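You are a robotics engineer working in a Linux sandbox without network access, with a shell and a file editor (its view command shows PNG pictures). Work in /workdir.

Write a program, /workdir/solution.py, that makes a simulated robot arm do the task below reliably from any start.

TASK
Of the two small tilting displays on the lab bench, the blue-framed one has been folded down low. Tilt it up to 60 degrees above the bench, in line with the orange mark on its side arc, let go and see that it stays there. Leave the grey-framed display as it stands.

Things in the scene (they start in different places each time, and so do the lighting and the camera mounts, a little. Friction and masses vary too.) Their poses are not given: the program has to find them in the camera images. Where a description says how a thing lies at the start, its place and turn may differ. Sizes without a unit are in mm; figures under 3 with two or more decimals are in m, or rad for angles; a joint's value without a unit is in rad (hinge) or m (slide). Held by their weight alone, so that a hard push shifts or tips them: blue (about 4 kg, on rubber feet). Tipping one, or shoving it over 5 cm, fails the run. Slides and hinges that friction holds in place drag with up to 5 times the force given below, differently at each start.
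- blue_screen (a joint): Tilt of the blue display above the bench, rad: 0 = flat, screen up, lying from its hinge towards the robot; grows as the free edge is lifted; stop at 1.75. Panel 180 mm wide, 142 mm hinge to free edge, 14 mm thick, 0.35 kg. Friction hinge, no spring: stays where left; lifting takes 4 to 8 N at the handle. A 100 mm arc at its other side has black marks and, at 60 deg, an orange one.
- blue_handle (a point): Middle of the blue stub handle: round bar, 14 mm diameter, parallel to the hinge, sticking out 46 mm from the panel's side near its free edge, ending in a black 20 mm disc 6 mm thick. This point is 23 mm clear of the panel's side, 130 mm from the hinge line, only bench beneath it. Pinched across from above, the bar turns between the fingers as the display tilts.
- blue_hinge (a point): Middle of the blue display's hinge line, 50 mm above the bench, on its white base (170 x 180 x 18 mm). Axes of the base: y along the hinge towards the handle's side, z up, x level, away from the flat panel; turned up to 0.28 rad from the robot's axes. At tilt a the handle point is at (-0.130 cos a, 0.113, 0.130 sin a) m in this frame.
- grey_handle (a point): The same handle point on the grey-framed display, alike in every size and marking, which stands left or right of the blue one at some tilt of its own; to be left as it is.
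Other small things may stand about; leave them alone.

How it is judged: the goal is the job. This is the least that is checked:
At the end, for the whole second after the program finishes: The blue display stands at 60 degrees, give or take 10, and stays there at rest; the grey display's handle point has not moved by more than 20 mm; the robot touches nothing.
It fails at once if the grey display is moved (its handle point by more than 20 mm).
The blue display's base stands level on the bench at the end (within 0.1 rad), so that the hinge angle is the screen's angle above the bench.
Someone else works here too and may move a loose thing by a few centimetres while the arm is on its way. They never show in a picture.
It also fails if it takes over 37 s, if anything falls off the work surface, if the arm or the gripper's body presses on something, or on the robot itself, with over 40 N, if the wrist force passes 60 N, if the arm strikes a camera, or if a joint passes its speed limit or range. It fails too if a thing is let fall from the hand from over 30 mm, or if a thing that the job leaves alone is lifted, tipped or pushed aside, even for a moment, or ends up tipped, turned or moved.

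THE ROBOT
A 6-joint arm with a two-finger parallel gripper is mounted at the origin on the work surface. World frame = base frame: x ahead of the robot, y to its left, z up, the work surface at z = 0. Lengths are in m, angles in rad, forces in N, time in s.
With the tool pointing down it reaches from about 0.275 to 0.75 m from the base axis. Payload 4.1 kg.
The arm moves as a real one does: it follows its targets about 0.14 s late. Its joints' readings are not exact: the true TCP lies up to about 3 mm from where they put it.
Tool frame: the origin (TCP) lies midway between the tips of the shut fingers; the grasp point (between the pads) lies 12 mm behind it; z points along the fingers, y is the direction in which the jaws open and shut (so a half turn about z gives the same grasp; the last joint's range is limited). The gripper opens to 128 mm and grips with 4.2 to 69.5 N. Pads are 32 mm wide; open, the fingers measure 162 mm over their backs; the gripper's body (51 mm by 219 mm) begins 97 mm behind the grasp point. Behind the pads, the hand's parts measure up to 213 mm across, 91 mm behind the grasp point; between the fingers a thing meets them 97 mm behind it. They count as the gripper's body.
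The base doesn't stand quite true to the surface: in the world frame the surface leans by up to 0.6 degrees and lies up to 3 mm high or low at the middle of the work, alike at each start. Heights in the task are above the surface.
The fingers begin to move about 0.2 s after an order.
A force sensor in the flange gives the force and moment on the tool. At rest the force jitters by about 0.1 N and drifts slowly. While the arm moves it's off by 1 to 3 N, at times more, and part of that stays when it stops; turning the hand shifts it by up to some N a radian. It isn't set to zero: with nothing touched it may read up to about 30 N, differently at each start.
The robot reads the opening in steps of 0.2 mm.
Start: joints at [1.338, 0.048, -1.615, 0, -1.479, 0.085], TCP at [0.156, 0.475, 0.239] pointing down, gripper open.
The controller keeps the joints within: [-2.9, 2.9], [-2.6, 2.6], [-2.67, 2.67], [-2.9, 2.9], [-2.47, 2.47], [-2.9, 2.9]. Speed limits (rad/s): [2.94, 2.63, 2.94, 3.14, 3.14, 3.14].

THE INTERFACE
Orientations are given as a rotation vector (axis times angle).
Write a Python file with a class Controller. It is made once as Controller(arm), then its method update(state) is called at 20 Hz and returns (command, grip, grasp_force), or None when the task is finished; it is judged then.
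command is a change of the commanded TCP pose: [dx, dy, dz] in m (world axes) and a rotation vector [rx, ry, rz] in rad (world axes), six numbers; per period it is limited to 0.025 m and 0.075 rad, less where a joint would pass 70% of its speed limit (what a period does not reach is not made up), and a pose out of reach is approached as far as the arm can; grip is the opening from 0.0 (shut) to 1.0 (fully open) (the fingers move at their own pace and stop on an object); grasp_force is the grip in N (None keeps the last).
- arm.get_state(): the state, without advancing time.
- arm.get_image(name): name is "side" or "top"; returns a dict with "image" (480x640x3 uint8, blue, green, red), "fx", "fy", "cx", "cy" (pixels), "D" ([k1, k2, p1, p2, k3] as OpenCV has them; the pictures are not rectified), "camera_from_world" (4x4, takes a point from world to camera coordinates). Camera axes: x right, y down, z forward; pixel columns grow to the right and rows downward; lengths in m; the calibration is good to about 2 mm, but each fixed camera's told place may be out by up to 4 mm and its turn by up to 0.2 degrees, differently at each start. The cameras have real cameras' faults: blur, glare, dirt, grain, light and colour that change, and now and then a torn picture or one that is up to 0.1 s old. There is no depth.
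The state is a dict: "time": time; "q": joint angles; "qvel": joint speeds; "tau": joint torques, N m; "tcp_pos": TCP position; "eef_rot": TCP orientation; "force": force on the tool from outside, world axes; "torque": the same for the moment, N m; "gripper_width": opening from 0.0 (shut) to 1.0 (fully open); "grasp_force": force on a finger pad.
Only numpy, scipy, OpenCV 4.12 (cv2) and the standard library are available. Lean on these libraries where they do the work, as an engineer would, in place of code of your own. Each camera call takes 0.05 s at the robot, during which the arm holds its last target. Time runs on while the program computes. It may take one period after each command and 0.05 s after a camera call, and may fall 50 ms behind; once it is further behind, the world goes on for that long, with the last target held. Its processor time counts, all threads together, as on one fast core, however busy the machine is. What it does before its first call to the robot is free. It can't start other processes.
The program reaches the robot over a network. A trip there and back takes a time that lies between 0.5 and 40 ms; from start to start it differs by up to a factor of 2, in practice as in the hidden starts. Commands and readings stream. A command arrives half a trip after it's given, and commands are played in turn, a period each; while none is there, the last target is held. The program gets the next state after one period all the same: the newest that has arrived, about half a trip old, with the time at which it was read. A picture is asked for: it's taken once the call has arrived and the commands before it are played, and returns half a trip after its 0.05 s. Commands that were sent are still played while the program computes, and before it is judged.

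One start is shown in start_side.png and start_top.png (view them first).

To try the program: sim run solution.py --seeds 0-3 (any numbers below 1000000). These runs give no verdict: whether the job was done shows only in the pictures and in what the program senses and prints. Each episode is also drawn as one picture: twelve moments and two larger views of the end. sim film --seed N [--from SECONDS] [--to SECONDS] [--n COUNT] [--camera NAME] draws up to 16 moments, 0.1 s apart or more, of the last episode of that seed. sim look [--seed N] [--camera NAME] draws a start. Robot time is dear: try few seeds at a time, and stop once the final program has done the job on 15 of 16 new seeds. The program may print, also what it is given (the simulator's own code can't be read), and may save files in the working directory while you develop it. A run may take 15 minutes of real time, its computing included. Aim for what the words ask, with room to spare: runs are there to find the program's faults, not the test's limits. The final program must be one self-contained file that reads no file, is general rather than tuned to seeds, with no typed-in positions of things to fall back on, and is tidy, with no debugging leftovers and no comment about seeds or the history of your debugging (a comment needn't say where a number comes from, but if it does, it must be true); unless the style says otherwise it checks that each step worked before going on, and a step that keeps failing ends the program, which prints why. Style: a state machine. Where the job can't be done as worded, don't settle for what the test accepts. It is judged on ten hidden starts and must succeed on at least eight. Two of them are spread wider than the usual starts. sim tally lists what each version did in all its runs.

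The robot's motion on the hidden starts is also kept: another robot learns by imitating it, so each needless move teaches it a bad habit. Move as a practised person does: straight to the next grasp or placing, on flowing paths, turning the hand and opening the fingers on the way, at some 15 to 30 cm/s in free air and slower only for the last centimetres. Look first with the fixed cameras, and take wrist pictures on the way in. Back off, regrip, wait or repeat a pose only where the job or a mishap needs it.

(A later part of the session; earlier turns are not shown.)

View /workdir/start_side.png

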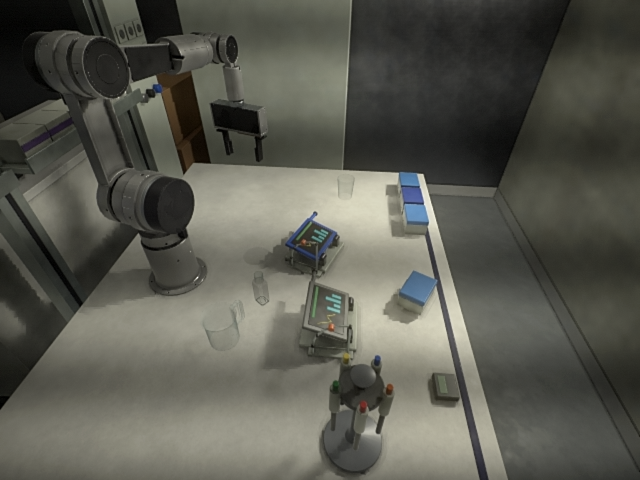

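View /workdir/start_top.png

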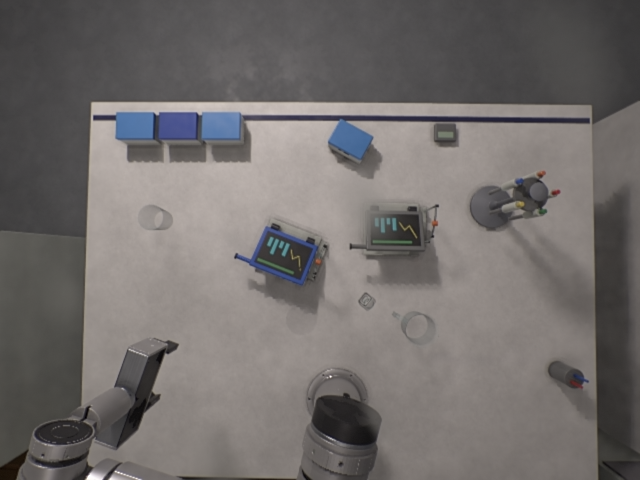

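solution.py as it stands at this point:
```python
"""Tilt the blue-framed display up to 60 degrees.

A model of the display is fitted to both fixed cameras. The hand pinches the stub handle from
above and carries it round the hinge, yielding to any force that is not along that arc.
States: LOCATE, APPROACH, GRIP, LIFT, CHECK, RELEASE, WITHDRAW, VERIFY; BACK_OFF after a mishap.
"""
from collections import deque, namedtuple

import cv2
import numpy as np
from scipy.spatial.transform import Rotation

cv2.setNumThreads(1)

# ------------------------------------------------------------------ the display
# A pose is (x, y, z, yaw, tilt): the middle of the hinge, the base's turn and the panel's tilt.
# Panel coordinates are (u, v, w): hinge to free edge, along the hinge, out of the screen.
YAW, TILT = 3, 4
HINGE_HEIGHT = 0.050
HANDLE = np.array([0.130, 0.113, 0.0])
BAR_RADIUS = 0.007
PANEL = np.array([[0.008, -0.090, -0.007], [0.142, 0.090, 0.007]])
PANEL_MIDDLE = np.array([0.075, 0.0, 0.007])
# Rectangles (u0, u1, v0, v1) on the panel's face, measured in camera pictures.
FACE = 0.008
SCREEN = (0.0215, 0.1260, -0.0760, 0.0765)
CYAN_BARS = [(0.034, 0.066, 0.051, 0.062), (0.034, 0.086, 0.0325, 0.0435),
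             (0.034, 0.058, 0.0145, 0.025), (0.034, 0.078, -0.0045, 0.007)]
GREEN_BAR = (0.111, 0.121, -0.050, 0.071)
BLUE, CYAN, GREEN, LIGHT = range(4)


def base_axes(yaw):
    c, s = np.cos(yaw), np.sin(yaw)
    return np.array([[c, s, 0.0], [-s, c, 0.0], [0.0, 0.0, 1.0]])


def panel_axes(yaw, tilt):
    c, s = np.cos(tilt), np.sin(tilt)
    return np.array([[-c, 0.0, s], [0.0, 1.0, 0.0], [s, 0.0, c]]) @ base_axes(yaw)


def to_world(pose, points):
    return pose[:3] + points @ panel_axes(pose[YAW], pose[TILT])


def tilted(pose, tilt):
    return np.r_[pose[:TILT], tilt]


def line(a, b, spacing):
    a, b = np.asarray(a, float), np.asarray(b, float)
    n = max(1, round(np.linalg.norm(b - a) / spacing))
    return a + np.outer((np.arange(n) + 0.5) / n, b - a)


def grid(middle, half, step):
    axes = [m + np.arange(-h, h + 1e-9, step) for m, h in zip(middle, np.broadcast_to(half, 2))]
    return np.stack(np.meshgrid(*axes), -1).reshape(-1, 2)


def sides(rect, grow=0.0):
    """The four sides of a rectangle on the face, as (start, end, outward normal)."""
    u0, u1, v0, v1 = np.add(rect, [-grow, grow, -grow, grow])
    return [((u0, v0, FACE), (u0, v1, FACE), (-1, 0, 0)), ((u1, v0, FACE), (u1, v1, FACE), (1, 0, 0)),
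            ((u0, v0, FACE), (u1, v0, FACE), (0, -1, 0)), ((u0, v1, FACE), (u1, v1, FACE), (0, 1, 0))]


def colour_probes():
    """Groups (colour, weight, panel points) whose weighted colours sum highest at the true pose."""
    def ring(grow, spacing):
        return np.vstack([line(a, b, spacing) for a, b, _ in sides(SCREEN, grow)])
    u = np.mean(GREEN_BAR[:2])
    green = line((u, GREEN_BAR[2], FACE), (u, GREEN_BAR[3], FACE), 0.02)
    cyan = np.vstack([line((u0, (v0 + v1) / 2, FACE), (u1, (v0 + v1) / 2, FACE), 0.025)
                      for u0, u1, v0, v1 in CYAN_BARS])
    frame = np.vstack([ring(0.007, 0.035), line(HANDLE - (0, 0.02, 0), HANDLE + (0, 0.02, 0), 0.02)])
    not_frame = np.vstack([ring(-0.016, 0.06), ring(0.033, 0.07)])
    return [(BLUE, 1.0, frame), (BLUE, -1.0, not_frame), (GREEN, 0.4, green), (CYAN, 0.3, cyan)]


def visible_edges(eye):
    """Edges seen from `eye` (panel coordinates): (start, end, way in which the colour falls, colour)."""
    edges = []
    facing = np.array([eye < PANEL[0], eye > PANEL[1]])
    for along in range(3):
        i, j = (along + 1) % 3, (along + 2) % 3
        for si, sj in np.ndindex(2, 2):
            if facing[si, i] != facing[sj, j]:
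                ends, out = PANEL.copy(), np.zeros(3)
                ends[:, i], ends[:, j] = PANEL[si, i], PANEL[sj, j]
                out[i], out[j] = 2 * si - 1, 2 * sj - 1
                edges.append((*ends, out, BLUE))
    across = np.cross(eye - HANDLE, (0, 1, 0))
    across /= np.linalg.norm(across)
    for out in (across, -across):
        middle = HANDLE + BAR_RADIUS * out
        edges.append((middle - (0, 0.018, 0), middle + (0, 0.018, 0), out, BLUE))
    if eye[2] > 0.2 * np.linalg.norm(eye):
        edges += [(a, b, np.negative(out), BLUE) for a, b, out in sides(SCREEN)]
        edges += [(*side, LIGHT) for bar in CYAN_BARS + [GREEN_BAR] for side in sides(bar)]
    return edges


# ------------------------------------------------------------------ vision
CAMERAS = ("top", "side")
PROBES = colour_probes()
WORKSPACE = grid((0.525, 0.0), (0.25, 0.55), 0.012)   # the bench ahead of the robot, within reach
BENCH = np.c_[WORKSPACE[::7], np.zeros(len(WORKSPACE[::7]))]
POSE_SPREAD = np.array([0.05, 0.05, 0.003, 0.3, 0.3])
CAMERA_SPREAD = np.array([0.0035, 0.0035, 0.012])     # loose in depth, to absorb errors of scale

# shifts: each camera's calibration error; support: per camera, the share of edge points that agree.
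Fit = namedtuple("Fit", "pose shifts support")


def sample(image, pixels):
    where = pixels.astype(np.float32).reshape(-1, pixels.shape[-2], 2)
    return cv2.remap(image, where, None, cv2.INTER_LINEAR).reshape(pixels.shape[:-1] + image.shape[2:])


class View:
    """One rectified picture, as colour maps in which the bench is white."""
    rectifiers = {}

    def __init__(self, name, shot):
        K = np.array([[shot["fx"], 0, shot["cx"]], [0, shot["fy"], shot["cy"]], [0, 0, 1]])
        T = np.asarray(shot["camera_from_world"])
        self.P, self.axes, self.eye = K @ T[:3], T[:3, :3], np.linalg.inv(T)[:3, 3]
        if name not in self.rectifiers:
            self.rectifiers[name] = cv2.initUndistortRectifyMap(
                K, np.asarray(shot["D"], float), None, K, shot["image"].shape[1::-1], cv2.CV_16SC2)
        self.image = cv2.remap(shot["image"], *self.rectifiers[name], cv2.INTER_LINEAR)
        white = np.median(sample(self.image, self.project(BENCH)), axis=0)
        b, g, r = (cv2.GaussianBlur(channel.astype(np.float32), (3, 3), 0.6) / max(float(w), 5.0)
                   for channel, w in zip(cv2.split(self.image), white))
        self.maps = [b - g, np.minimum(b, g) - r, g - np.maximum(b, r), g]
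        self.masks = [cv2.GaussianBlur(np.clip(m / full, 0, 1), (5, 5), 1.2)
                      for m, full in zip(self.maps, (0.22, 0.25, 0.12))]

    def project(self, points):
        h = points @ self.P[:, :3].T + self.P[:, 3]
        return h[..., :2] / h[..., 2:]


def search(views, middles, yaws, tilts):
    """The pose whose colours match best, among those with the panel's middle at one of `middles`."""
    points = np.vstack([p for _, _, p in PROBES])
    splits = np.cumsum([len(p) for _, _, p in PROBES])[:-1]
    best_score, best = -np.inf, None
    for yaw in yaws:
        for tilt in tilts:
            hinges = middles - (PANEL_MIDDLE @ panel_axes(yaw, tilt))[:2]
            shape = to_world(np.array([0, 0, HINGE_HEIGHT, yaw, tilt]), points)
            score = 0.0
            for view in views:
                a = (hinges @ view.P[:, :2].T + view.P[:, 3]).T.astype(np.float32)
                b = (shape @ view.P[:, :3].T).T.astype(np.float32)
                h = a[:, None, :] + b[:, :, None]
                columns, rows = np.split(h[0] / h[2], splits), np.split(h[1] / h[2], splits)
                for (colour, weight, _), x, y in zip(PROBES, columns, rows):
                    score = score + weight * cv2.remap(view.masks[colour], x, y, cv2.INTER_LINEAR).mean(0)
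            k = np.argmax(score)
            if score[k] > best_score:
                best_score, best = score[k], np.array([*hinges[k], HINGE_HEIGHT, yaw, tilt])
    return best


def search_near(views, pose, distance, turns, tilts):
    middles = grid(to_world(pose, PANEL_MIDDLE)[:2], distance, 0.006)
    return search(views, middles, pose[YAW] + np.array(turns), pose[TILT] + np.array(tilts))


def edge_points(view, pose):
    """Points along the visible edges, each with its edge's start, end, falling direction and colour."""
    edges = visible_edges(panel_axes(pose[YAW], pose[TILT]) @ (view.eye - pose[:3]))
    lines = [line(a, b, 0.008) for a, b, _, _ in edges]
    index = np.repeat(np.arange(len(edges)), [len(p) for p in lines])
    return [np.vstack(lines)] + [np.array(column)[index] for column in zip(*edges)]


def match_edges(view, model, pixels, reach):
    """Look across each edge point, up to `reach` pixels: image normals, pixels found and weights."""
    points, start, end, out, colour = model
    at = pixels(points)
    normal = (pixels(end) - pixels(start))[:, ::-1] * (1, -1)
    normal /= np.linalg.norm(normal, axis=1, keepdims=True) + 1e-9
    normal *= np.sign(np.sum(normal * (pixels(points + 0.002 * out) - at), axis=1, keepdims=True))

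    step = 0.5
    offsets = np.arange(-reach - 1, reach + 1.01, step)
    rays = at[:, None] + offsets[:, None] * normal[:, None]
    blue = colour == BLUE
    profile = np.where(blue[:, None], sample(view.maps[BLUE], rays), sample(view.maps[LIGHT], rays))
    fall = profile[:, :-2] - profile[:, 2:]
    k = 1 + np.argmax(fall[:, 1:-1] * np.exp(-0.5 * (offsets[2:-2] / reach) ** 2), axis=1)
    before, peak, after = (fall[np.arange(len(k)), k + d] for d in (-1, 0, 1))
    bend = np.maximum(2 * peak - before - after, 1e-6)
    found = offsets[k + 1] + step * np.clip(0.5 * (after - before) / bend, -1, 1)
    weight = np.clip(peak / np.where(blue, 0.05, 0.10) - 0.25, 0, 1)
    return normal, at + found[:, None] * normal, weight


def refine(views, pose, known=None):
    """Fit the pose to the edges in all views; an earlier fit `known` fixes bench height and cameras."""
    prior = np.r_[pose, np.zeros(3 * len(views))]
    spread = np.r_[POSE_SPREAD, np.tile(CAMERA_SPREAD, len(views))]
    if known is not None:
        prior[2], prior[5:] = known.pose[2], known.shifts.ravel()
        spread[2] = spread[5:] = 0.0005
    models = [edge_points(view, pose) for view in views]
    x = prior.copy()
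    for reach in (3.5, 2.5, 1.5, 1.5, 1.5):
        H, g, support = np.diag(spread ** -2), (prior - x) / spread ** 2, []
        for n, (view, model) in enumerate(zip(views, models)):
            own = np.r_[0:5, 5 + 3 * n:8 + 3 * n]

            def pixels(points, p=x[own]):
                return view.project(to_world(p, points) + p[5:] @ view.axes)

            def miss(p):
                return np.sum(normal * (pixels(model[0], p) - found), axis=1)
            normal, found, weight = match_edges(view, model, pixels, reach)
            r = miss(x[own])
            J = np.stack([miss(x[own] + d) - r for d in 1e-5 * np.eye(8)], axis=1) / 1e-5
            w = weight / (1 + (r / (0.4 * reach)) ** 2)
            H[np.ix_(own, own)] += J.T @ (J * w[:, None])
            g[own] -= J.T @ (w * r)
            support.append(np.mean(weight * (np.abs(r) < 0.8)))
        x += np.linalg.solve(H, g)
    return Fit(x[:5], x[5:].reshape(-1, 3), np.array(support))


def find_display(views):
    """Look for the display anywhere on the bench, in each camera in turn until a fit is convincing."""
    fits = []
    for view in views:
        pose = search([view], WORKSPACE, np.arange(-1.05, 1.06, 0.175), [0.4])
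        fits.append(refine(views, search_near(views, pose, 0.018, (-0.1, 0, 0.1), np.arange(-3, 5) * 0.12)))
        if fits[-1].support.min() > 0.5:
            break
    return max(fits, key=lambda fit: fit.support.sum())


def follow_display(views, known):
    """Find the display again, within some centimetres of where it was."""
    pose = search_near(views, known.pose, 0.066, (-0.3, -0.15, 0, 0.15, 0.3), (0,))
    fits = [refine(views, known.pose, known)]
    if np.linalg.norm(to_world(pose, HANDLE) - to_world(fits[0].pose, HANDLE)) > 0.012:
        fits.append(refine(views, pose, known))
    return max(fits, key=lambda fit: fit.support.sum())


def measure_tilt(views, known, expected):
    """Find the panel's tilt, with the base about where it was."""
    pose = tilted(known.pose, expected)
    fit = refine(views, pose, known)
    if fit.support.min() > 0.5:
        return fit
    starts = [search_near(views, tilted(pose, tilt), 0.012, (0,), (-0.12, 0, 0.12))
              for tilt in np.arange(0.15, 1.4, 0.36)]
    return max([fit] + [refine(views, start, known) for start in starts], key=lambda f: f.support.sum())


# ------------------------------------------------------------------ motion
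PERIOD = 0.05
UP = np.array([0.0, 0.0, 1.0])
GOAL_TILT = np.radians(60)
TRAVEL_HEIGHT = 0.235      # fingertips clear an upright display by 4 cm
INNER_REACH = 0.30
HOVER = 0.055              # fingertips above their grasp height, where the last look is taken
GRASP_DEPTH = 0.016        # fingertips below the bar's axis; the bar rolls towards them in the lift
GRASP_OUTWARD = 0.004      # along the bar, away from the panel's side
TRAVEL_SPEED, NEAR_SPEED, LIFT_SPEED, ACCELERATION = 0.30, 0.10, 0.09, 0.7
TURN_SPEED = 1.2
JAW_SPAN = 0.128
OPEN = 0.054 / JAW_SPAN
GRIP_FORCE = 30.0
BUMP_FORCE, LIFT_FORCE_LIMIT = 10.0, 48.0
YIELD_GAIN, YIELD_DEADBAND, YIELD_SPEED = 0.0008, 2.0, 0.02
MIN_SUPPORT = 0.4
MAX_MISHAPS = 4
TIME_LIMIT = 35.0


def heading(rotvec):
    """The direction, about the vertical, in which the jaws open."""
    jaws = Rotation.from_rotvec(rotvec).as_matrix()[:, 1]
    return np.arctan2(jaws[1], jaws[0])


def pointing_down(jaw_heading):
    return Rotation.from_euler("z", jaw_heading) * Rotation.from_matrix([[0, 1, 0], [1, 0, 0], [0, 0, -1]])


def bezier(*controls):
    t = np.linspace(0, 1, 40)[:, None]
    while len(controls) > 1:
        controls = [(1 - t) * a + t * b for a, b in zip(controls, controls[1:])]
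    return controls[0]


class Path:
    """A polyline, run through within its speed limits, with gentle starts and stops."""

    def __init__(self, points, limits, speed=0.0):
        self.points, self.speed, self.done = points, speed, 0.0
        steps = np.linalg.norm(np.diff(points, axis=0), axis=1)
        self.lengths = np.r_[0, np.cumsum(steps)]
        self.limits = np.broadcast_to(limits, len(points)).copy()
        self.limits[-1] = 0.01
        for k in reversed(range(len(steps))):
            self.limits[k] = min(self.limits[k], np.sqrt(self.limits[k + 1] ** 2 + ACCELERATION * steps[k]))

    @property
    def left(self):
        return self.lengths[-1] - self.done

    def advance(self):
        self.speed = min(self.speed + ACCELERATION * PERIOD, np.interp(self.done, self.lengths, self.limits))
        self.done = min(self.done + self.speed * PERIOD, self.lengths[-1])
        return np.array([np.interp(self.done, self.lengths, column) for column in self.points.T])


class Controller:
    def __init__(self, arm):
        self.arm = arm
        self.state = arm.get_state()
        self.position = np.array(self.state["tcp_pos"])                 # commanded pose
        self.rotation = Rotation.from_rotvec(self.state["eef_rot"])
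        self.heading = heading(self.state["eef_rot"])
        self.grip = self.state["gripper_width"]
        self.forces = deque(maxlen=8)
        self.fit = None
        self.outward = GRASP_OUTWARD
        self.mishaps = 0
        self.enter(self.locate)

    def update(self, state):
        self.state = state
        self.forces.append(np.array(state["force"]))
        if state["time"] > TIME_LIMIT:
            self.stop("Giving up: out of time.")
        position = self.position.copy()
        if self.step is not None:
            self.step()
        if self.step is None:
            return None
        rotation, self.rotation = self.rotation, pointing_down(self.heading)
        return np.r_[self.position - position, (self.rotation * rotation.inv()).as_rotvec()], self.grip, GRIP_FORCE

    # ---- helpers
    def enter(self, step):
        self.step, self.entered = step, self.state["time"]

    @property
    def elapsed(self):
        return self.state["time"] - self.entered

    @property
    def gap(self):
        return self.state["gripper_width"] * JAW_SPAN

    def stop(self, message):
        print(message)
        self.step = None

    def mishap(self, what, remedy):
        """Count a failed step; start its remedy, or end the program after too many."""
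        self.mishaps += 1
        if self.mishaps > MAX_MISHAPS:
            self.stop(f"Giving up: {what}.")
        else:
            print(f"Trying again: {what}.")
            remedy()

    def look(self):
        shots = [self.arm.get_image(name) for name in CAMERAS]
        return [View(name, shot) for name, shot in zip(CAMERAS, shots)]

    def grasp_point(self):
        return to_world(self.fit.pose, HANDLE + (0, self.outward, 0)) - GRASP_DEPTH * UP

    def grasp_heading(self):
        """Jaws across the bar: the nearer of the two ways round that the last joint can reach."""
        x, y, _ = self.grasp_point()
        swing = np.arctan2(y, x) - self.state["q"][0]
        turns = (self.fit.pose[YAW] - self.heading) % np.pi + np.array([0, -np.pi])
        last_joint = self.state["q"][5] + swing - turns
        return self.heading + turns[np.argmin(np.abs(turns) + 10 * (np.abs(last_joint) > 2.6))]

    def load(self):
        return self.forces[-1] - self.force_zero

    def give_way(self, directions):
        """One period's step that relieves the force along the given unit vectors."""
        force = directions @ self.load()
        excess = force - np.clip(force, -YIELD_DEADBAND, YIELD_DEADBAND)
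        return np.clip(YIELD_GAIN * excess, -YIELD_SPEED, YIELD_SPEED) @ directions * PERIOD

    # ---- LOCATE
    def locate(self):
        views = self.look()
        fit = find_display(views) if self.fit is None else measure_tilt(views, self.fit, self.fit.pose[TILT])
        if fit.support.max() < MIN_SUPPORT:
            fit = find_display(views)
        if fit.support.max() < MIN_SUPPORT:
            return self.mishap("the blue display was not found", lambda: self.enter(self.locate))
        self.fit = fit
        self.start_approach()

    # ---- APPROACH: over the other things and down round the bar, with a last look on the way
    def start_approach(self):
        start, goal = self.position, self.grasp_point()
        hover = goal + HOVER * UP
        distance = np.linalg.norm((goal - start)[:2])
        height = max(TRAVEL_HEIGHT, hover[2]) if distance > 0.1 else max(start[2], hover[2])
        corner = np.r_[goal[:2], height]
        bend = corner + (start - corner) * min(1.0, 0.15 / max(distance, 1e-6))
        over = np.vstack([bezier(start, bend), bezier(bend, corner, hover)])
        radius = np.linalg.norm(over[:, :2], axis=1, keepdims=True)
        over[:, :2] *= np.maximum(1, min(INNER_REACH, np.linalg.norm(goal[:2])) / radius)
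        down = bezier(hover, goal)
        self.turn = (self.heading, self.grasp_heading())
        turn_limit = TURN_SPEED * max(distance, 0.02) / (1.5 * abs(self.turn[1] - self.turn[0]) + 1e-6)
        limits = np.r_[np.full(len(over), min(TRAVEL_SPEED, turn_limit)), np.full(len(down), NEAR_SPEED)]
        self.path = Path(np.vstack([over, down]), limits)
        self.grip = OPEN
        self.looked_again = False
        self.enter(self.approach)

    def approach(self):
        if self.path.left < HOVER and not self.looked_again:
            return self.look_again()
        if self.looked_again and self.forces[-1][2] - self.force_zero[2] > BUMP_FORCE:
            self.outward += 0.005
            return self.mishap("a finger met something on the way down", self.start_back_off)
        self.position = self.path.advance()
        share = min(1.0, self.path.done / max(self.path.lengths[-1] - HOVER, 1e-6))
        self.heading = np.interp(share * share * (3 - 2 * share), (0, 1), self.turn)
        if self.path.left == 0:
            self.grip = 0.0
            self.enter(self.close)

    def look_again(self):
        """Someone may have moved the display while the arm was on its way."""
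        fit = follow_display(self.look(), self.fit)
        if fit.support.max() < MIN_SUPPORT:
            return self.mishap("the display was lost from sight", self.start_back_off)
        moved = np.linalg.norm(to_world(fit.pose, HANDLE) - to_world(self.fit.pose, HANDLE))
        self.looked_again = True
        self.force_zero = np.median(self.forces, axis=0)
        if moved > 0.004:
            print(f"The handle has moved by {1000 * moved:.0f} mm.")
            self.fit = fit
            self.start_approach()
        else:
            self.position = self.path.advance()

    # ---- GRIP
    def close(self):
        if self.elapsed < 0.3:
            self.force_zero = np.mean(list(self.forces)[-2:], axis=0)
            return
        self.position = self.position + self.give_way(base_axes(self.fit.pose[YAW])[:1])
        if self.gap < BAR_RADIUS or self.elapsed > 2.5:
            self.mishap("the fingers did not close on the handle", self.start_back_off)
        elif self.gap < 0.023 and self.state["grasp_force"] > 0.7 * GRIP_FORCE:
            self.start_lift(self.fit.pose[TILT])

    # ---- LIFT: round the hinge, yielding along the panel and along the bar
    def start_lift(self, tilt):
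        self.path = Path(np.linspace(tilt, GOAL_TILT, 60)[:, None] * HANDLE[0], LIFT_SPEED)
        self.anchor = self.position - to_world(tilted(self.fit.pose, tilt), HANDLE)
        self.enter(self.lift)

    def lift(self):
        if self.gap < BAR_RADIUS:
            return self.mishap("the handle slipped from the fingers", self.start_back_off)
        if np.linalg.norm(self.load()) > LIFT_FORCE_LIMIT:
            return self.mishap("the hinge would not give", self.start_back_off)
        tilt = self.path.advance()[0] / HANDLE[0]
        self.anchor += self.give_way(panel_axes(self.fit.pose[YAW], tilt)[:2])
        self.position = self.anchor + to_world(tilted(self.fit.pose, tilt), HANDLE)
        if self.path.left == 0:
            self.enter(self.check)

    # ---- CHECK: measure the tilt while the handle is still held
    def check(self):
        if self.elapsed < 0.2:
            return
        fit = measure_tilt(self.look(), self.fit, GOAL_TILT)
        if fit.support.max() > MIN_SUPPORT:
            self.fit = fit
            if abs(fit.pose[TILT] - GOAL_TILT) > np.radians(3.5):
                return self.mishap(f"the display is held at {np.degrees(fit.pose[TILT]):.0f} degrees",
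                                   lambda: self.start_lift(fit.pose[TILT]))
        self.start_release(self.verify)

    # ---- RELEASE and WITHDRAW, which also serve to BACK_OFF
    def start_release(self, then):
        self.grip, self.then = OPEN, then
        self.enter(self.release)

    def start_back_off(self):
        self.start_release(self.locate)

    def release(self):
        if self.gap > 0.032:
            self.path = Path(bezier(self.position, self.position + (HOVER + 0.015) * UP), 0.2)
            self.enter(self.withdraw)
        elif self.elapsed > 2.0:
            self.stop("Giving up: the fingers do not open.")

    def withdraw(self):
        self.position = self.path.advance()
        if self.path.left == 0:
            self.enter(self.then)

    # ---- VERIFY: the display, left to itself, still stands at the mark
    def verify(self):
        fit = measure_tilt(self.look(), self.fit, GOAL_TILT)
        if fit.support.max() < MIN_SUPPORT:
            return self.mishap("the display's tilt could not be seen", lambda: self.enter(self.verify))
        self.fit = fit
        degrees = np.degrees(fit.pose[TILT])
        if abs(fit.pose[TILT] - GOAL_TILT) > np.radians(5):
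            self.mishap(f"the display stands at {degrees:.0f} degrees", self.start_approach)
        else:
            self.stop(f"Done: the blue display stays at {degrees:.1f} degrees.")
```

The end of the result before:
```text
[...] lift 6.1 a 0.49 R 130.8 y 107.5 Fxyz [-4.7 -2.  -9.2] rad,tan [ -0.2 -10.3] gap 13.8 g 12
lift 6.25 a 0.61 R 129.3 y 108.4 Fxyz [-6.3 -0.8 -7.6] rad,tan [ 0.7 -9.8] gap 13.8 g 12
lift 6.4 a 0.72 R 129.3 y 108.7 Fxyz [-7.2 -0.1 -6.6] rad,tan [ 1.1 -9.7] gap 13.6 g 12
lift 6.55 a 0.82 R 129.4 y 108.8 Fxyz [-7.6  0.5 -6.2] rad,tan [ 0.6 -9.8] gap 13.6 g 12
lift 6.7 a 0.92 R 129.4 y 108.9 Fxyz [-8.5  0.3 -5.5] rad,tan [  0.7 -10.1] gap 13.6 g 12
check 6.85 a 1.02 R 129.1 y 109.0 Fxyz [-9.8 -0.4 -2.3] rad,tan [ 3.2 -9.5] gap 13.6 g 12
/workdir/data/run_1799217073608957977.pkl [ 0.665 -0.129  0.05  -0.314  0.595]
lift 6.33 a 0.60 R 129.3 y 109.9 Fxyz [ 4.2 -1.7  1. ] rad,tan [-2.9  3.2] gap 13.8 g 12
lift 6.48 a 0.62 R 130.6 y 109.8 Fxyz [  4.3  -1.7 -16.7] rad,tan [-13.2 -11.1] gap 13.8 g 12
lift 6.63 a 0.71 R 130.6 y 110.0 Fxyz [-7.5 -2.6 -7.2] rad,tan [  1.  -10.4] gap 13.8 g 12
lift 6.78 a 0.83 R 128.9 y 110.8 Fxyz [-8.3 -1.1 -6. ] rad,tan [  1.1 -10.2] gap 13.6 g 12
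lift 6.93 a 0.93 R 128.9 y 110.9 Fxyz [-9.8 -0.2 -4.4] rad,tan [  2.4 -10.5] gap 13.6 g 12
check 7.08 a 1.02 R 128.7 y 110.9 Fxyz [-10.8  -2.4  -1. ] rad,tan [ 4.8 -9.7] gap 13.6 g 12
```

```bash
cd /workdir; cat > grey.py <<'E'
import pickle,glob,solution as S
from solution import *
from scipy.optimize import minimize
from scipy.spatial import cKDTree
fs=sorted(glob.glob('data/cap*'));P=np.load('/tmp/p1.npy');T=[]
def orange(v):
    f=v.image.astype(np.float32)+5;f/=np.median(sample(f,v.project(BENCH)),0);f=cv2.GaussianBlur(f,(0,0),1.2)
    return np.clip(((f[...,2]-f[...,1])/.25),0,1)
O=[]
for k,f in enumerate(fs):
    d=pickle.load(open(f,'rb'));V=[View(*x) for x in d['imgs'][:2]];p=P[k,:5];om=[orange(v) for v in V]
    for v,o in zip(V,om): v.masks.append(o); v.masks.append(np.clip(1-v.maps[3]*1.4,0,1))
    gr,cy=PROBES[2][2],PROBES[3][2];scr=np.vstack([line(a,b,.03) for a,b,_ in sides(SCREEN,-.005)])
    def sc(q):
        t=0;m=q[:3]+np.array([-.05,-.112,.087])@base_axes(q[3])
        for v in V:
            s=lambda i,X:sample(v.masks[i],v.project(X)).mean()
            t+=s(2,to_world(q,gr))+s(1,to_world(q,cy))+s(4,m[None])+.6*s(5,to_world(q,scr))+.5*s(5,to_world(q,np.array([[.13,.139,0],[0,.06,0],[0,-.06,0]])))
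        return t
    # candidates from orange peaks
    G=grid((.6,0),(.18,.5),.004);G3=np.c_[G,np.full(len(G),.137)];val=sample(om[0],V[0].project(G3))+.3*sample(om[1],V[1].project(G3))
    mb=p[:3]+np.array([-.05,-.112,.087])@base_axes(p[3]);val[np.linalg.norm(G3-mb,axis=1)<.12]=0;val[G[:,1]<-.45]=0;m=G3[val.argmax()]
    C=[np.r_[m-np.array([-.05,-.112,.087])@base_axes(w),w,a] for w in np.arange(-.8,.8,.06) for a in np.arange(.2,1.7,.1)]
    q=max(C,key=sc);r=minimize(lambda x:-sc(np.r_[x[:2],.05,x[2:]]),q[[0,1,3,4]],method='Nelder-Mead');q=np.r_[r.x[:2],.05,r.x[2:]]
    pts=np.vstack([to_world(q,np.array([(u,v,0) for u in np.linspace(0,.142,15) for v in np.linspace(-.09,.09,19)])),q[:3]+np.array([(-.105*np.cos(a),-.118,.105*np.sin(a)) for a in np.linspace(0,1.75,20)])@base_axes(q[3])])
    best=[9,9]
    for a in np.linspace(p[4],1.05,10):
        h=to_world(tilted(p,a),HANDLE);L=(pts-h)@base_axes(p[3]).T
        for i,(c,hf) in enumerate([((0,0,.087+.05),(.11,.026,.05)),((0,0,.04),(.044,.016,.056))]):
            best[i]=min(best[i],np.linalg.norm(np.maximum(abs(L-c)-hf,0),axis=1).min())
    print(k,q.round(2),'dist %.3f'%np.linalg.norm(q[:2]-p[:2]),'body/finger clearance',np.round(best,3))
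    im=V[0].image.copy()
    for x in V[0].project(pts): cv2.circle(im,tuple(x.astype(int)),0,(0,0,255))
    T.append(im[170:320,170:500])
cv2.imwrite('/tmp/g.png',np.vstack([np.hstack(T[i:i+4]) for i in range(0,24,4)]))
E
python3 grey.py
```

View /tmp/g.png

```text
Traceback (most recent call last):
  File "/workdir/grey.py", line 24, in <module>
    q=max(C,key=sc);r=minimize(lambda x:-sc(np.r_[x[:2],.05,x[2:]]),q[[0,1,3,4]],method='Nelder-Mead');q=np.r_[r.x[:2],.05,r.x[2:]]
  File "/workdir/grey.py", line 18, in sc
    t+=s(2,to_world(q,gr))+s(1,to_world(q,cy))+s(4,m[None])+.6*s(5,to_world(q,scr))+.5*s(5,to_world(q,np.array([[.13,.139,0],[0,.06,0],[0,-.06,0]])))
                                                               ~^^^^^^^^^^^^^^^^^^^
  File "/workdir/grey.py", line 17, in <lambda>
    s=lambda i,X:sample(v.masks[i],v.project(X)).mean()
                        ~~~~~~~^^^
IndexError: list index out of range
```

```text
The path /tmp/g.png does not exist. Please provide a valid path.
```

```bash
cd /workdir; sed -i 's/s(4,m/s(3,m/; s/s(5,/s(4,/g' grey.py; python3 grey.py
```

View /tmp/g.png

```text
0 [0.61 0.2  0.05 0.04 1.2 ] dist 0.451 body/finger clearance [0.214 0.23 ]
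1 [ 0.65 -0.22  0.05 -0.44  0.92] dist 0.274 body/finger clearance [0.232 0.248]
2 [ 0.65 -0.18  0.05  0.1   1.21] dist 0.400 body/finger clearance [0.408 0.413]
3 [ 0.57  0.17  0.05 -0.37  0.67] dist 0.482 body/finger clearance [0.228 0.238]
4 [ 0.6  -0.18  0.05 -0.02  1.26] dist 0.430 body/finger clearance [0.402 0.412]
5 [ 0.66  0.17  0.05 -0.52  1.  ] dist 0.297 body/finger clearance [0.06  0.032]
6 [ 0.69 -0.21  0.05 -0.21  0.39] dist 0.421 body/finger clearance [0.391 0.399]
7 [0.63 0.25 0.05 0.1  0.59] dist 0.407 body/finger clearance [0.139 0.136]
8 [ 0.61 -0.2   0.05 -0.43  0.68] dist 0.313 body/finger clearance [0.265 0.274]
9 [ 0.62 -0.23  0.05 -0.02  1.24] dist 0.369 body/finger clearance [0.371 0.378]
10 [0.61 0.23 0.05 0.16 0.93] dist 0.304 body/finger clearance [0.05  0.041]
11 [ 0.65 -0.24  0.05 -0.34  0.54] dist 0.511 body/finger clearance [0.462 0.468]
12 [ 0.58  0.19  0.05 -0.08  0.31] dist 0.326 body/finger clearance [0.086 0.081]
13 [ 0.63  0.18  0.05 -0.02  0.65] dist 0.301 body/finger clearance [0.072 0.054]
14 [0.66 0.23 0.05 0.43 1.11] dist 0.367 body/finger clearance [0.12  0.113]
15 [ 0.6  -0.22  0.05 -0.33  1.14] dist 0.368 body/finger clearance [0.355 0.364]
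16 [0.64 0.25 0.05 0.53 0.51] dist 0.431 body/finger clearance [0.17  0.163]
17 [ 0.59 -0.2   0.05  0.11  0.56] dist 0.368 body/finger clearance [0.35 0.36]
18 [0.6  0.24 0.05 0.04 0.65] dist 0.423 body/finger clearance [0.137 0.142]
19 [0.6  0.21 0.05 0.21 1.35] dist 0.518 body/finger clearance [0.171 0.187]
20 [0.56 0.19 0.05 0.16 1.03] dist 0.319 body/finger clearance [0.061 0.043]
21 [ 0.63 -0.18  0.05 -0.29  0.48] dist 0.341 body/finger clearance [0.345 0.348]
22 [0.62 0.23 0.05 0.34 0.95] dist 0.316 body/finger clearance [0.074 0.068]
23 [ 0.62 -0.19  0.05 -0.38  0.77] dist 0.426 body/finger clearance [0.389 0.397]
```

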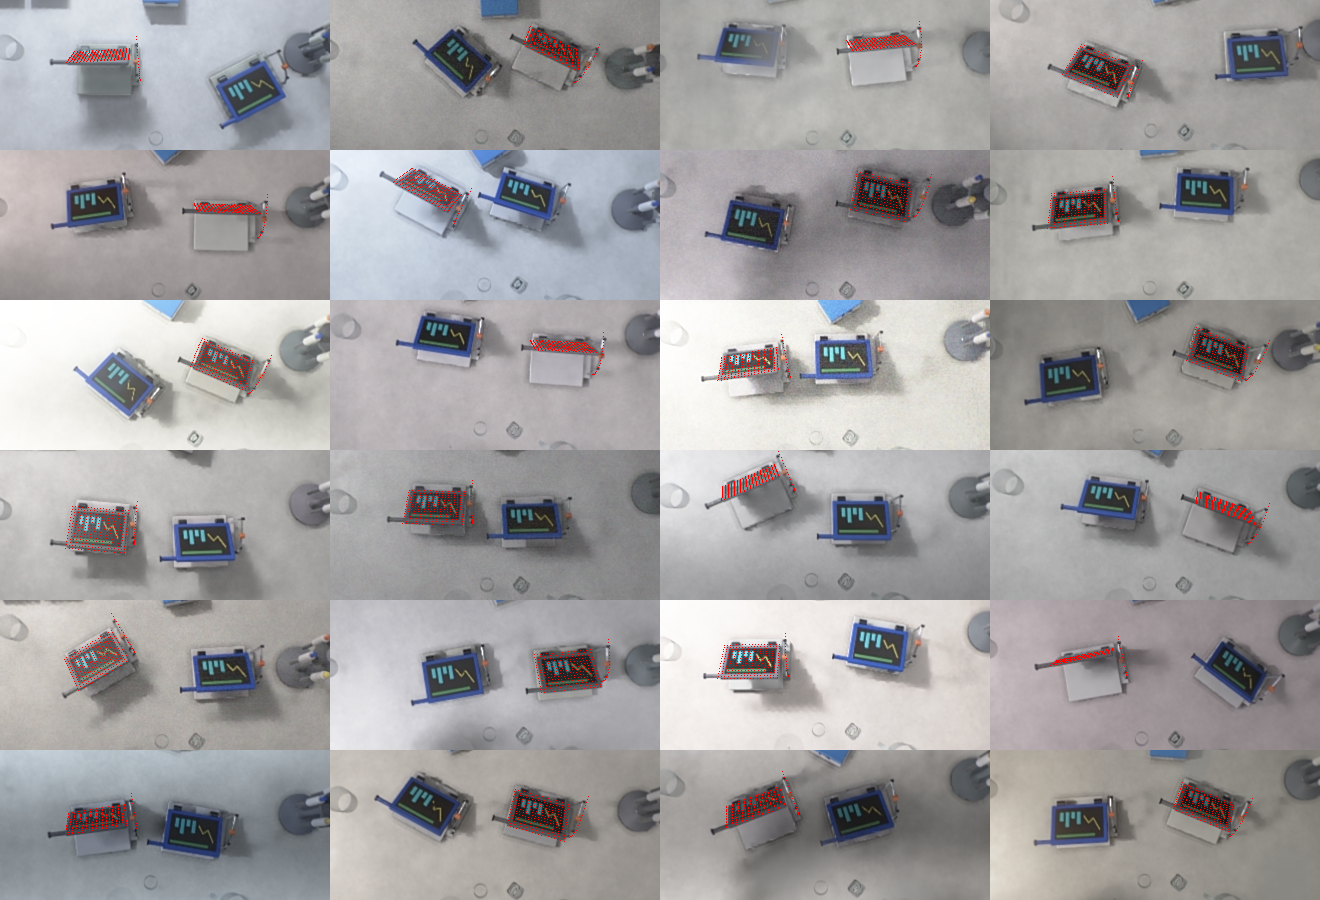

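```bash
cd /workdir; python3 - <<'E'
s=open('solution.py').read()
def R(a,b):
    global s
    assert s.count(a)==1,a
    s=s.replace(a,b)
R('''GRASP_OUTWARD = 0.004      # along the bar, away from the panel's side
TRAVEL_SPEED, NEAR_SPEED, LIFT_SPEED, ACCELERATION = 0.30, 0.10, 0.09, 0.7
''','''LIFT_EXTRA = 0.02          # rad, for the give in the arm and the display's feet
TRAVEL_SPEED, NEAR_SPEED, LEAVE_SPEED, ACCELERATION = 0.30, 0.10, 0.20, 0.7
LIFT_SPEED, LIFT_ACCELERATION = 0.07, 0.15
''')
R('GRIP_FORCE = 30.0\n','LIGHT_GRIP, FIRM_GRIP = 12.0, 40.0     # a light grip lets the bar turn between the pads\n')
R('0.0008, 2.0, 0.02','0.0006, 2.0, 0.02')
R('''limits, speed=0.0):
        self.points, self.speed, self.done = points, speed, 0.0''','''limits, acceleration=ACCELERATION):
        self.points, self.acceleration = points, acceleration
        self.speed = self.done = 0.0''')
R('** 2 + ACCELERATION *','** 2 + acceleration *')
R('''        self.speed = min(self.speed + ACCELERATION * PERIOD, np.interp(self.done, self.lengths, self.limits))
''','''        limit = np.interp(self.done, self.lengths, self.limits)
        self.speed = min(self.speed + self.acceleration * PERIOD, limit)
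''')
R('self.outward = GRASP_OUTWARD','self.squeeze = LIGHT_GRIP\n        self.outward = 0.0                                              # grasp offset along the bar')
R('''        return np.r_[self.position - position, (self.rotation * rotation.inv()).as_rotvec()], self.grip, GRIP_FORCE''','''        command = np.r_[self.position - position, (self.rotation * rotation.inv()).as_rotvec()]
        return command, self.grip, self.squeeze''')
R('self.outward += 0.005','self.outward = 0.005')
R('0.7 * GRIP_FORCE','0.7 * self.squeeze')
R('''        self.path = Path(np.linspace(tilt, GOAL_TILT, 60)[:, None] * HANDLE[0], LIFT_SPEED)
''','''        end = GOAL_TILT + np.copysign(LIFT_EXTRA, GOAL_TILT - tilt)
        self.path = Path(np.linspace(tilt, end, 60)[:, None] * HANDLE[0], LIFT_SPEED, LIFT_ACCELERATION)
''')
R('''            return self.mishap("the handle slipped''','''            self.squeeze = min(2 * self.squeeze, FIRM_GRIP)
            return self.mishap("the handle slipped''')
R('''        tilt = self.path.advance()[0]''','''        self.squeeze = np.clip(abs(self.load()[2]), self.squeeze, FIRM_GRIP)
        tilt = self.path.advance()[0]''')
R('* UP), 0.2)','* UP), LEAVE_SPEED)')
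R('''        fit = find_display(views) if self.fit is None else measure_tilt(views, self.fit, self.fit.pose[TILT])
        if fit.support.max() < MIN_SUPPORT:
            fit = find_display(views)
''','''        fit = find_display(views, self.fit)
        if self.fit is not None:
            fit = best_of([fit, follow_display(views, self.fit), measure_tilt(views, self.fit, GOAL_TILT)])
''')
R('def find_display(views):','''def best_of(fits):
    return max(fits, key=lambda fit: fit.support.sum())


def find_display(views, known=None):''')
R('''        fits.append(refine(views, search_near(views, pose, 0.018, (-0.1, 0, 0.1), np.arange(-3, 5) * 0.12)))
''','''        pose = search_near(views, pose, 0.024, (-0.1, 0, 0.1), np.arange(-3, 6) * 0.12)
        fits.append(refine(views, pose, known))
''')
s=s.replace('''            break
    return max(fits, key=lambda fit: fit.support.sum())''','''            break
    return best_of(fits)''').replace('''known))
    return max(fits, key=lambda fit: fit.support.sum())''','''known))
    return best_of(fits)''')
R('max([fit] + [refine(views, start, known) for start in starts], key=lambda f: f.support.sum())','best_of([fit] + [refine(views, start, known) for start in starts])')
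open('solution.py','w').write(s)
E
cat > truth_tail.py <<'E'

_D=Controller
class Controller(_D):
    def stop(s,m):
        print(m); p=s.position; a=np.r_[p[:2],.27]
        s.path=Path(bezier(p,a,a,np.array([.3,p[1]+.2,.28])),.3); s.enter(s.away)
    def away(s):
        s.position=s.path.advance()
        if s.path.left==0:
            f=measure_tilt(s.look(),s.fit,GOAL_TILT); print('   TRUTH',np.degrees(f.pose[TILT]).round(1)); s.step=None
E
cat solution.py devtail.py truth_tail.py > truth.py; sim run truth.py --seeds 8-19 | grep -v drawn | tee /tmp/o.txt
```

```text
seed 8: ran (9.92 s, 0.07 s of it while the program computed)
  peaks (forces smoothed over 0.04 s; joint_speed as a share of its limit): {'wrist_N': 12.27, 'joint_speed': 0.38}
  printed:
       find_display [0.574 0.26  0.048 0.185 0.336] [0.95 0.66]
       follow_display [0.574 0.26  0.048 0.183 0.332] [0.95 0.66]
       measure_tilt [0.575 0.26  0.048 0.173 1.039] [0.51 0.39]
       measure_tilt [0.574 0.26  0.048 0.178 1.041] [0.56 0.44]
    Done: the blue display stays at 59.7 degrees.
       measure_tilt [0.574 0.26  0.048 0.178 1.043] [0.59 0.49]
       TRUTH 59.8
       locate@0.0 approach@0.21 close@2.59 lift@3.09 check@4.99 release@5.37 withdraw@5.77 verify@6.47 away@6.7
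       liftF med/max 8.1 12.5 gap 13.8 13.6 anchor [  1.3   0.3 -16.6]
       /workdir/data/run_1799217208143669351.pkl
seed 9: ran (10.92 s)
  peaks (forces smoothed over 0.04 s; joint_speed as a share of its limit): {'wrist_N': 11.97, 'joint_speed': 0.29}
  printed:
       find_display [ 0.649 -0.07   0.05  -0.001  0.319] [0.9 0.8]
       follow_display [ 0.649 -0.071  0.05   0.002  0.323] [0.8  0.81]
       measure_tilt [ 0.649 -0.07   0.05   0.004  1.053] [0.52 0.58]
       measure_tilt [ 0.649 -0.071  0.05  -0.004  1.056] [0.55 0.59]
    Done: the blue display stays at 60.5 degrees.
       measure_tilt [ 0.649 -0.07   0.05  -0.005  1.058] [0.71 0.57]
       TRUTH 60.6
       locate@0.0 approach@0.19 close@3.44 lift@3.94 check@5.84 release@6.2 withdraw@6.6 verify@7.3 away@7.51
       liftF med/max 10.7 12.6 gap 13.6 13.6 anchor [ -0.7  -0.2 -14.1]
       /workdir/data/run_1799217208437544121.pkl
seed 10: ran (10.39 s, 0.07 s of it while the program computed)
  peaks (forces smoothed over 0.04 s; joint_speed as a share of its limit): {'wrist_N': 13.78, 'joint_speed': 0.23}
  printed:
       find_display [ 0.683  0.137  0.051 -0.126  0.578] [0.94 0.64]
       follow_display [ 0.683  0.136  0.051 -0.127  0.577] [0.92 0.6 ]
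       measure_tilt [ 0.683  0.135  0.051 -0.144  1.04 ] [0.52 0.43]
       measure_tilt [ 0.684  0.136  0.051 -0.137  1.033] [0.6 0.3]
    Done: the blue display stays at 59.2 degrees.
       measure_tilt [ 0.684  0.136  0.051 -0.138  1.025] [0.62 0.39]
       TRUTH 58.7
       locate@0.0 approach@0.19 close@3.06 lift@3.56 check@5.01 release@5.42 withdraw@5.82 verify@6.52 away@6.73
       liftF med/max 10.8 13.8 gap 13.8 13.6 anchor [  1.6  -0.  -16.9]
       /workdir/data/run_1799217208344718447.pkl
seed 11: ran (10.27 s)
  peaks (forces smoothed over 0.04 s; joint_speed as a share of its limit): {'wrist_N': 13.19, 'joint_speed': 0.21}
  printed:
       find_display [ 0.553  0.107  0.05  -0.68   0.408] [0.96 0.86]
       follow_display [ 0.553  0.107  0.05  -0.677  0.409] [0.86 0.75]
       measure_tilt [ 0.554  0.106  0.05  -0.69   1.011] [0.51 0.66]
       measure_tilt [ 0.554  0.107  0.05  -0.682  1.014] [0.59 0.53]
    Done: the blue display stays at 58.1 degrees.
       measure_tilt [ 0.554  0.107  0.05  -0.682  1.011] [0.58 0.53]
       TRUTH 57.9
       locate@0.0 approach@0.19 close@2.95 lift@3.45 check@5.2 release@5.61 withdraw@6.01 verify@6.71 away@6.91
       liftF med/max 10.4 13.8 gap 13.8 13.6 anchor [  1.5  -1.4 -17.4]
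       /workdir/data/run_1799217208212439587.pkl
seed 12: ran (10.22 s, 0.11 s of it while the program computed)
  peaks (forces smoothed over 0.04 s; joint_speed as a share of its limit): {'wrist_N': 13.15, 'joint_speed': 0.34}
  printed:
       find_display [ 0.535 -0.133  0.049  0.036  0.523] [0.89 0.75]
       follow_display [ 0.535 -0.134  0.049  0.034  0.523] [0.67 0.75]
       measure_tilt [ 0.536 -0.134  0.049  0.027  1.026] [0.56 0.7 ]
       measure_tilt [ 0.535 -0.134  0.049  0.026  1.027] [0.47 0.69]
    Done: the blue display stays at 58.8 degrees.
       measure_tilt [ 0.536 -0.134  0.049  0.027  1.024] [0.82 0.69]
       TRUTH 58.7
       locate@0.0 approach@0.19 close@3.41 lift@3.91 check@5.46 release@5.81 withdraw@6.21 verify@6.91 away@7.17
       liftF med/max 8.6 13.2 gap 13.8 13.6 anchor [  2.   -0.  -17.1]
       /workdir/data/run_1799217223880922325.pkl
seed 13: ran (10.16 s)
  peaks (forces smoothed over 0.04 s; joint_speed as a share of its limit): {'wrist_N': 14.6, 'joint_speed': 0.32}
  printed:
       find_display [ 0.591 -0.117  0.05   0.01   0.588] [0.91 0.83]
       follow_display [ 0.591 -0.117  0.05   0.01   0.587] [0.7  0.87]
       measure_tilt [ 0.593 -0.118  0.05  -0.003  1.028] [0.51 0.7 ]
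       measure_tilt [ 0.592 -0.118  0.05  -0.005  1.03 ] [0.51 0.73]
    Done: the blue display stays at 59.0 degrees.
       measure_tilt [ 0.593 -0.118  0.05  -0.004  1.029] [0.79 0.71]
       TRUTH 58.9
       locate@0.0 approach@0.19 close@3.39 lift@3.89 check@5.29 release@5.65 withdraw@6.05 verify@6.75 away@6.95
       liftF med/max 11.0 15.2 gap 13.8 13.6 anchor [  1.9   0.1 -17.1]
       /workdir/data/run_1799217223922259952.pkl
seed 14: ran (10.72 s)
  peaks (forces smoothed over 0.04 s; joint_speed as a share of its limit): {'wrist_N': 14.89, 'joint_speed': 0.32}
  printed:
       find_display [ 0.589 -0.129  0.048  0.02   0.39 ] [0.95 0.75]
       follow_display [ 0.589 -0.129  0.048  0.02   0.39 ] [0.74 0.8 ]
       measure_tilt [ 0.591 -0.13   0.048  0.006  1.012] [0.49 0.69]
       measure_tilt [ 5.91e-01 -1.30e-01  4.80e-02  1.00e-03  1.01e+00] [0.53 0.67]
    Done: the blue display stays at 57.9 degrees.
       measure_tilt [ 0.591 -0.13   0.048  0.     1.012] [0.8 0.7]
       TRUTH 58.0
       locate@0.0 approach@0.21 close@3.48 lift@3.98 check@5.78 release@6.16 withdraw@6.56 verify@7.26 away@7.48
       liftF med/max 10.6 14.6 gap 13.8 13.6 anchor [  2.3  -0.2 -16.9]
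       /workdir/data/run_1799217225492819418.pkl
seed 15: ran (10.05 s, 0.06 s of it while the program computed)
  peaks (forces smoothed over 0.04 s; joint_speed as a share of its limit): {'wrist_N': 15.52, 'joint_speed': 0.24}
  printed:
       find_display [ 0.655  0.148  0.048 -0.122  0.59 ] [0.9  0.67]
       follow_display [ 0.654  0.148  0.048 -0.122  0.592] [0.9  0.61]
       measure_tilt [ 0.656  0.147  0.048 -0.134  1.029] [0.69 0.48]
       measure_tilt [ 0.656  0.147  0.048 -0.135  1.032] [0.75 0.53]
    Done: the blue display stays at 59.1 degrees.
       measure_tilt [ 0.656  0.147  0.048 -0.133  1.031] [0.77 0.57]
       TRUTH 59.1
       locate@0.0 approach@0.2 close@3.02 lift@3.52 check@4.92 release@5.28 withdraw@5.67 verify@6.38 away@6.58
       liftF med/max 10.5 15.3 gap 13.8 13.6 anchor [  1.6  -0.2 -17. ]
       /workdir/data/run_1799217224703956373.pkl
seed 16: ran (10.7 s, 0.07 s of it while the program computed)
  peaks (forces smoothed over 0.04 s; joint_speed as a share of its limit): {'wrist_N': 16.05, 'joint_speed': 0.32}
  printed:
       find_display [ 0.607 -0.177  0.049  0.038  0.492] [0.9  0.82]
       follow_display [ 0.607 -0.177  0.049  0.041  0.493] [0.5  0.79]
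       measure_tilt [ 0.61  -0.179  0.049  0.017  1.008] [0.44 0.74]
       measure_tilt [ 0.609 -0.178  0.049  0.019  1.016] [0.43 0.73]
    Done: the blue display stays at 58.2 degrees.
       measure_tilt [ 0.609 -0.179  0.049  0.015  1.015] [0.81 0.74]
       TRUTH 58.2
       locate@0.0 approach@0.19 close@3.59 lift@4.09 check@5.69 release@6.05 withdraw@6.45 verify@7.15 away@7.43
       liftF med/max 11.2 16.0 gap 13.8 13.6 anchor [  2.5   0.3 -17.8]
       /workdir/data/run_1799217242351548088.pkl
seed 17: ran (10.67 s, 0.23 s of it while the program computed)
  peaks (forces smoothed over 0.04 s; joint_speed as a share of its limit): {'wrist_N': 14.25, 'joint_speed': 0.37}
  printed:
       find_display [0.575 0.164 0.049 0.197 0.059] [0.99 0.76]
       follow_display [0.575 0.163 0.049 0.196 0.06 ] [0.98 0.71]
       measure_tilt [0.574 0.164 0.049 0.211 1.079] [0.5 0.2]
       measure_tilt [0.573 0.164 0.049 0.214 1.079] [0.62 0.19]
    Done: the blue display stays at 61.8 degrees.
       measure_tilt [0.573 0.164 0.049 0.208 1.082] [0.62 0.27]
       TRUTH 62.0
       locate@0.0 approach@0.2 close@2.88 lift@3.33 check@5.72 release@6.21 withdraw@6.56 verify@7.26 away@7.48
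       liftF med/max 11.1 14.9 gap 17.3 18.2 anchor [  3.2   0.7 -17. ]
       /workdir/data/run_1799217241146936220.pkl
seed 18: ran (11.68 s)
  peaks (forces smoothed over 0.04 s; joint_speed as a share of its limit): {'wrist_N': 14.73, 'joint_speed': 0.3}
  printed:
       find_display [ 0.671 -0.172  0.051 -0.149  0.169] [0.98 0.79]
       follow_display [ 0.672 -0.172  0.051 -0.148  0.163] [0.75 0.79]
       measure_tilt [ 0.672 -0.173  0.051 -0.161  1.027] [0.5 0.7]
       measure_tilt [ 0.672 -0.173  0.051 -0.166  1.031] [0.5  0.68]
    Done: the blue display stays at 59.1 degrees.
       measure_tilt [ 0.672 -0.173  0.051 -0.165  1.032] [0.7  0.67]
       TRUTH 59.1
       locate@0.0 approach@0.19 close@3.75 lift@4.25 check@6.45 release@6.86 withdraw@7.26 verify@7.96 away@8.17
       liftF med/max 11.0 14.9 gap 13.6 13.6 anchor [  1.2  -0.4 -15.6]
       /workdir/data/run_1799217242683871895.pkl
seed 19: ran (11.22 s)
  peaks (forces smoothed over 0.04 s; joint_speed as a share of its limit): {'wrist_N': 15.88, 'joint_speed': 0.33}
  printed:
       find_display [ 0.595 -0.312  0.05  -0.649  0.549] [0.96 0.88]
       follow_display [ 0.595 -0.312  0.05  -0.65   0.546] [0.52 0.87]
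       measure_tilt [ 0.595 -0.313  0.05  -0.659  1.03 ] [0.24 0.75]
       measure_tilt [ 0.595 -0.313  0.049 -0.657  1.032] [0.16 0.84]
    Done: the blue display stays at 59.2 degrees.
       measure_tilt [ 0.595 -0.313  0.049 -0.658  1.032] [0.39 0.8 ]
       TRUTH 59.1
       locate@0.0 approach@0.2 close@4.02 lift@4.52 check@6.02 release@6.43 withdraw@6.83 verify@7.53 away@7.74
       liftF med/max 10.8 16.3 gap 13.6 13.6 anchor [  1.   -0.7 -16.8]
       /workdir/data/run_1799217244303735634.pkl
12 run
```

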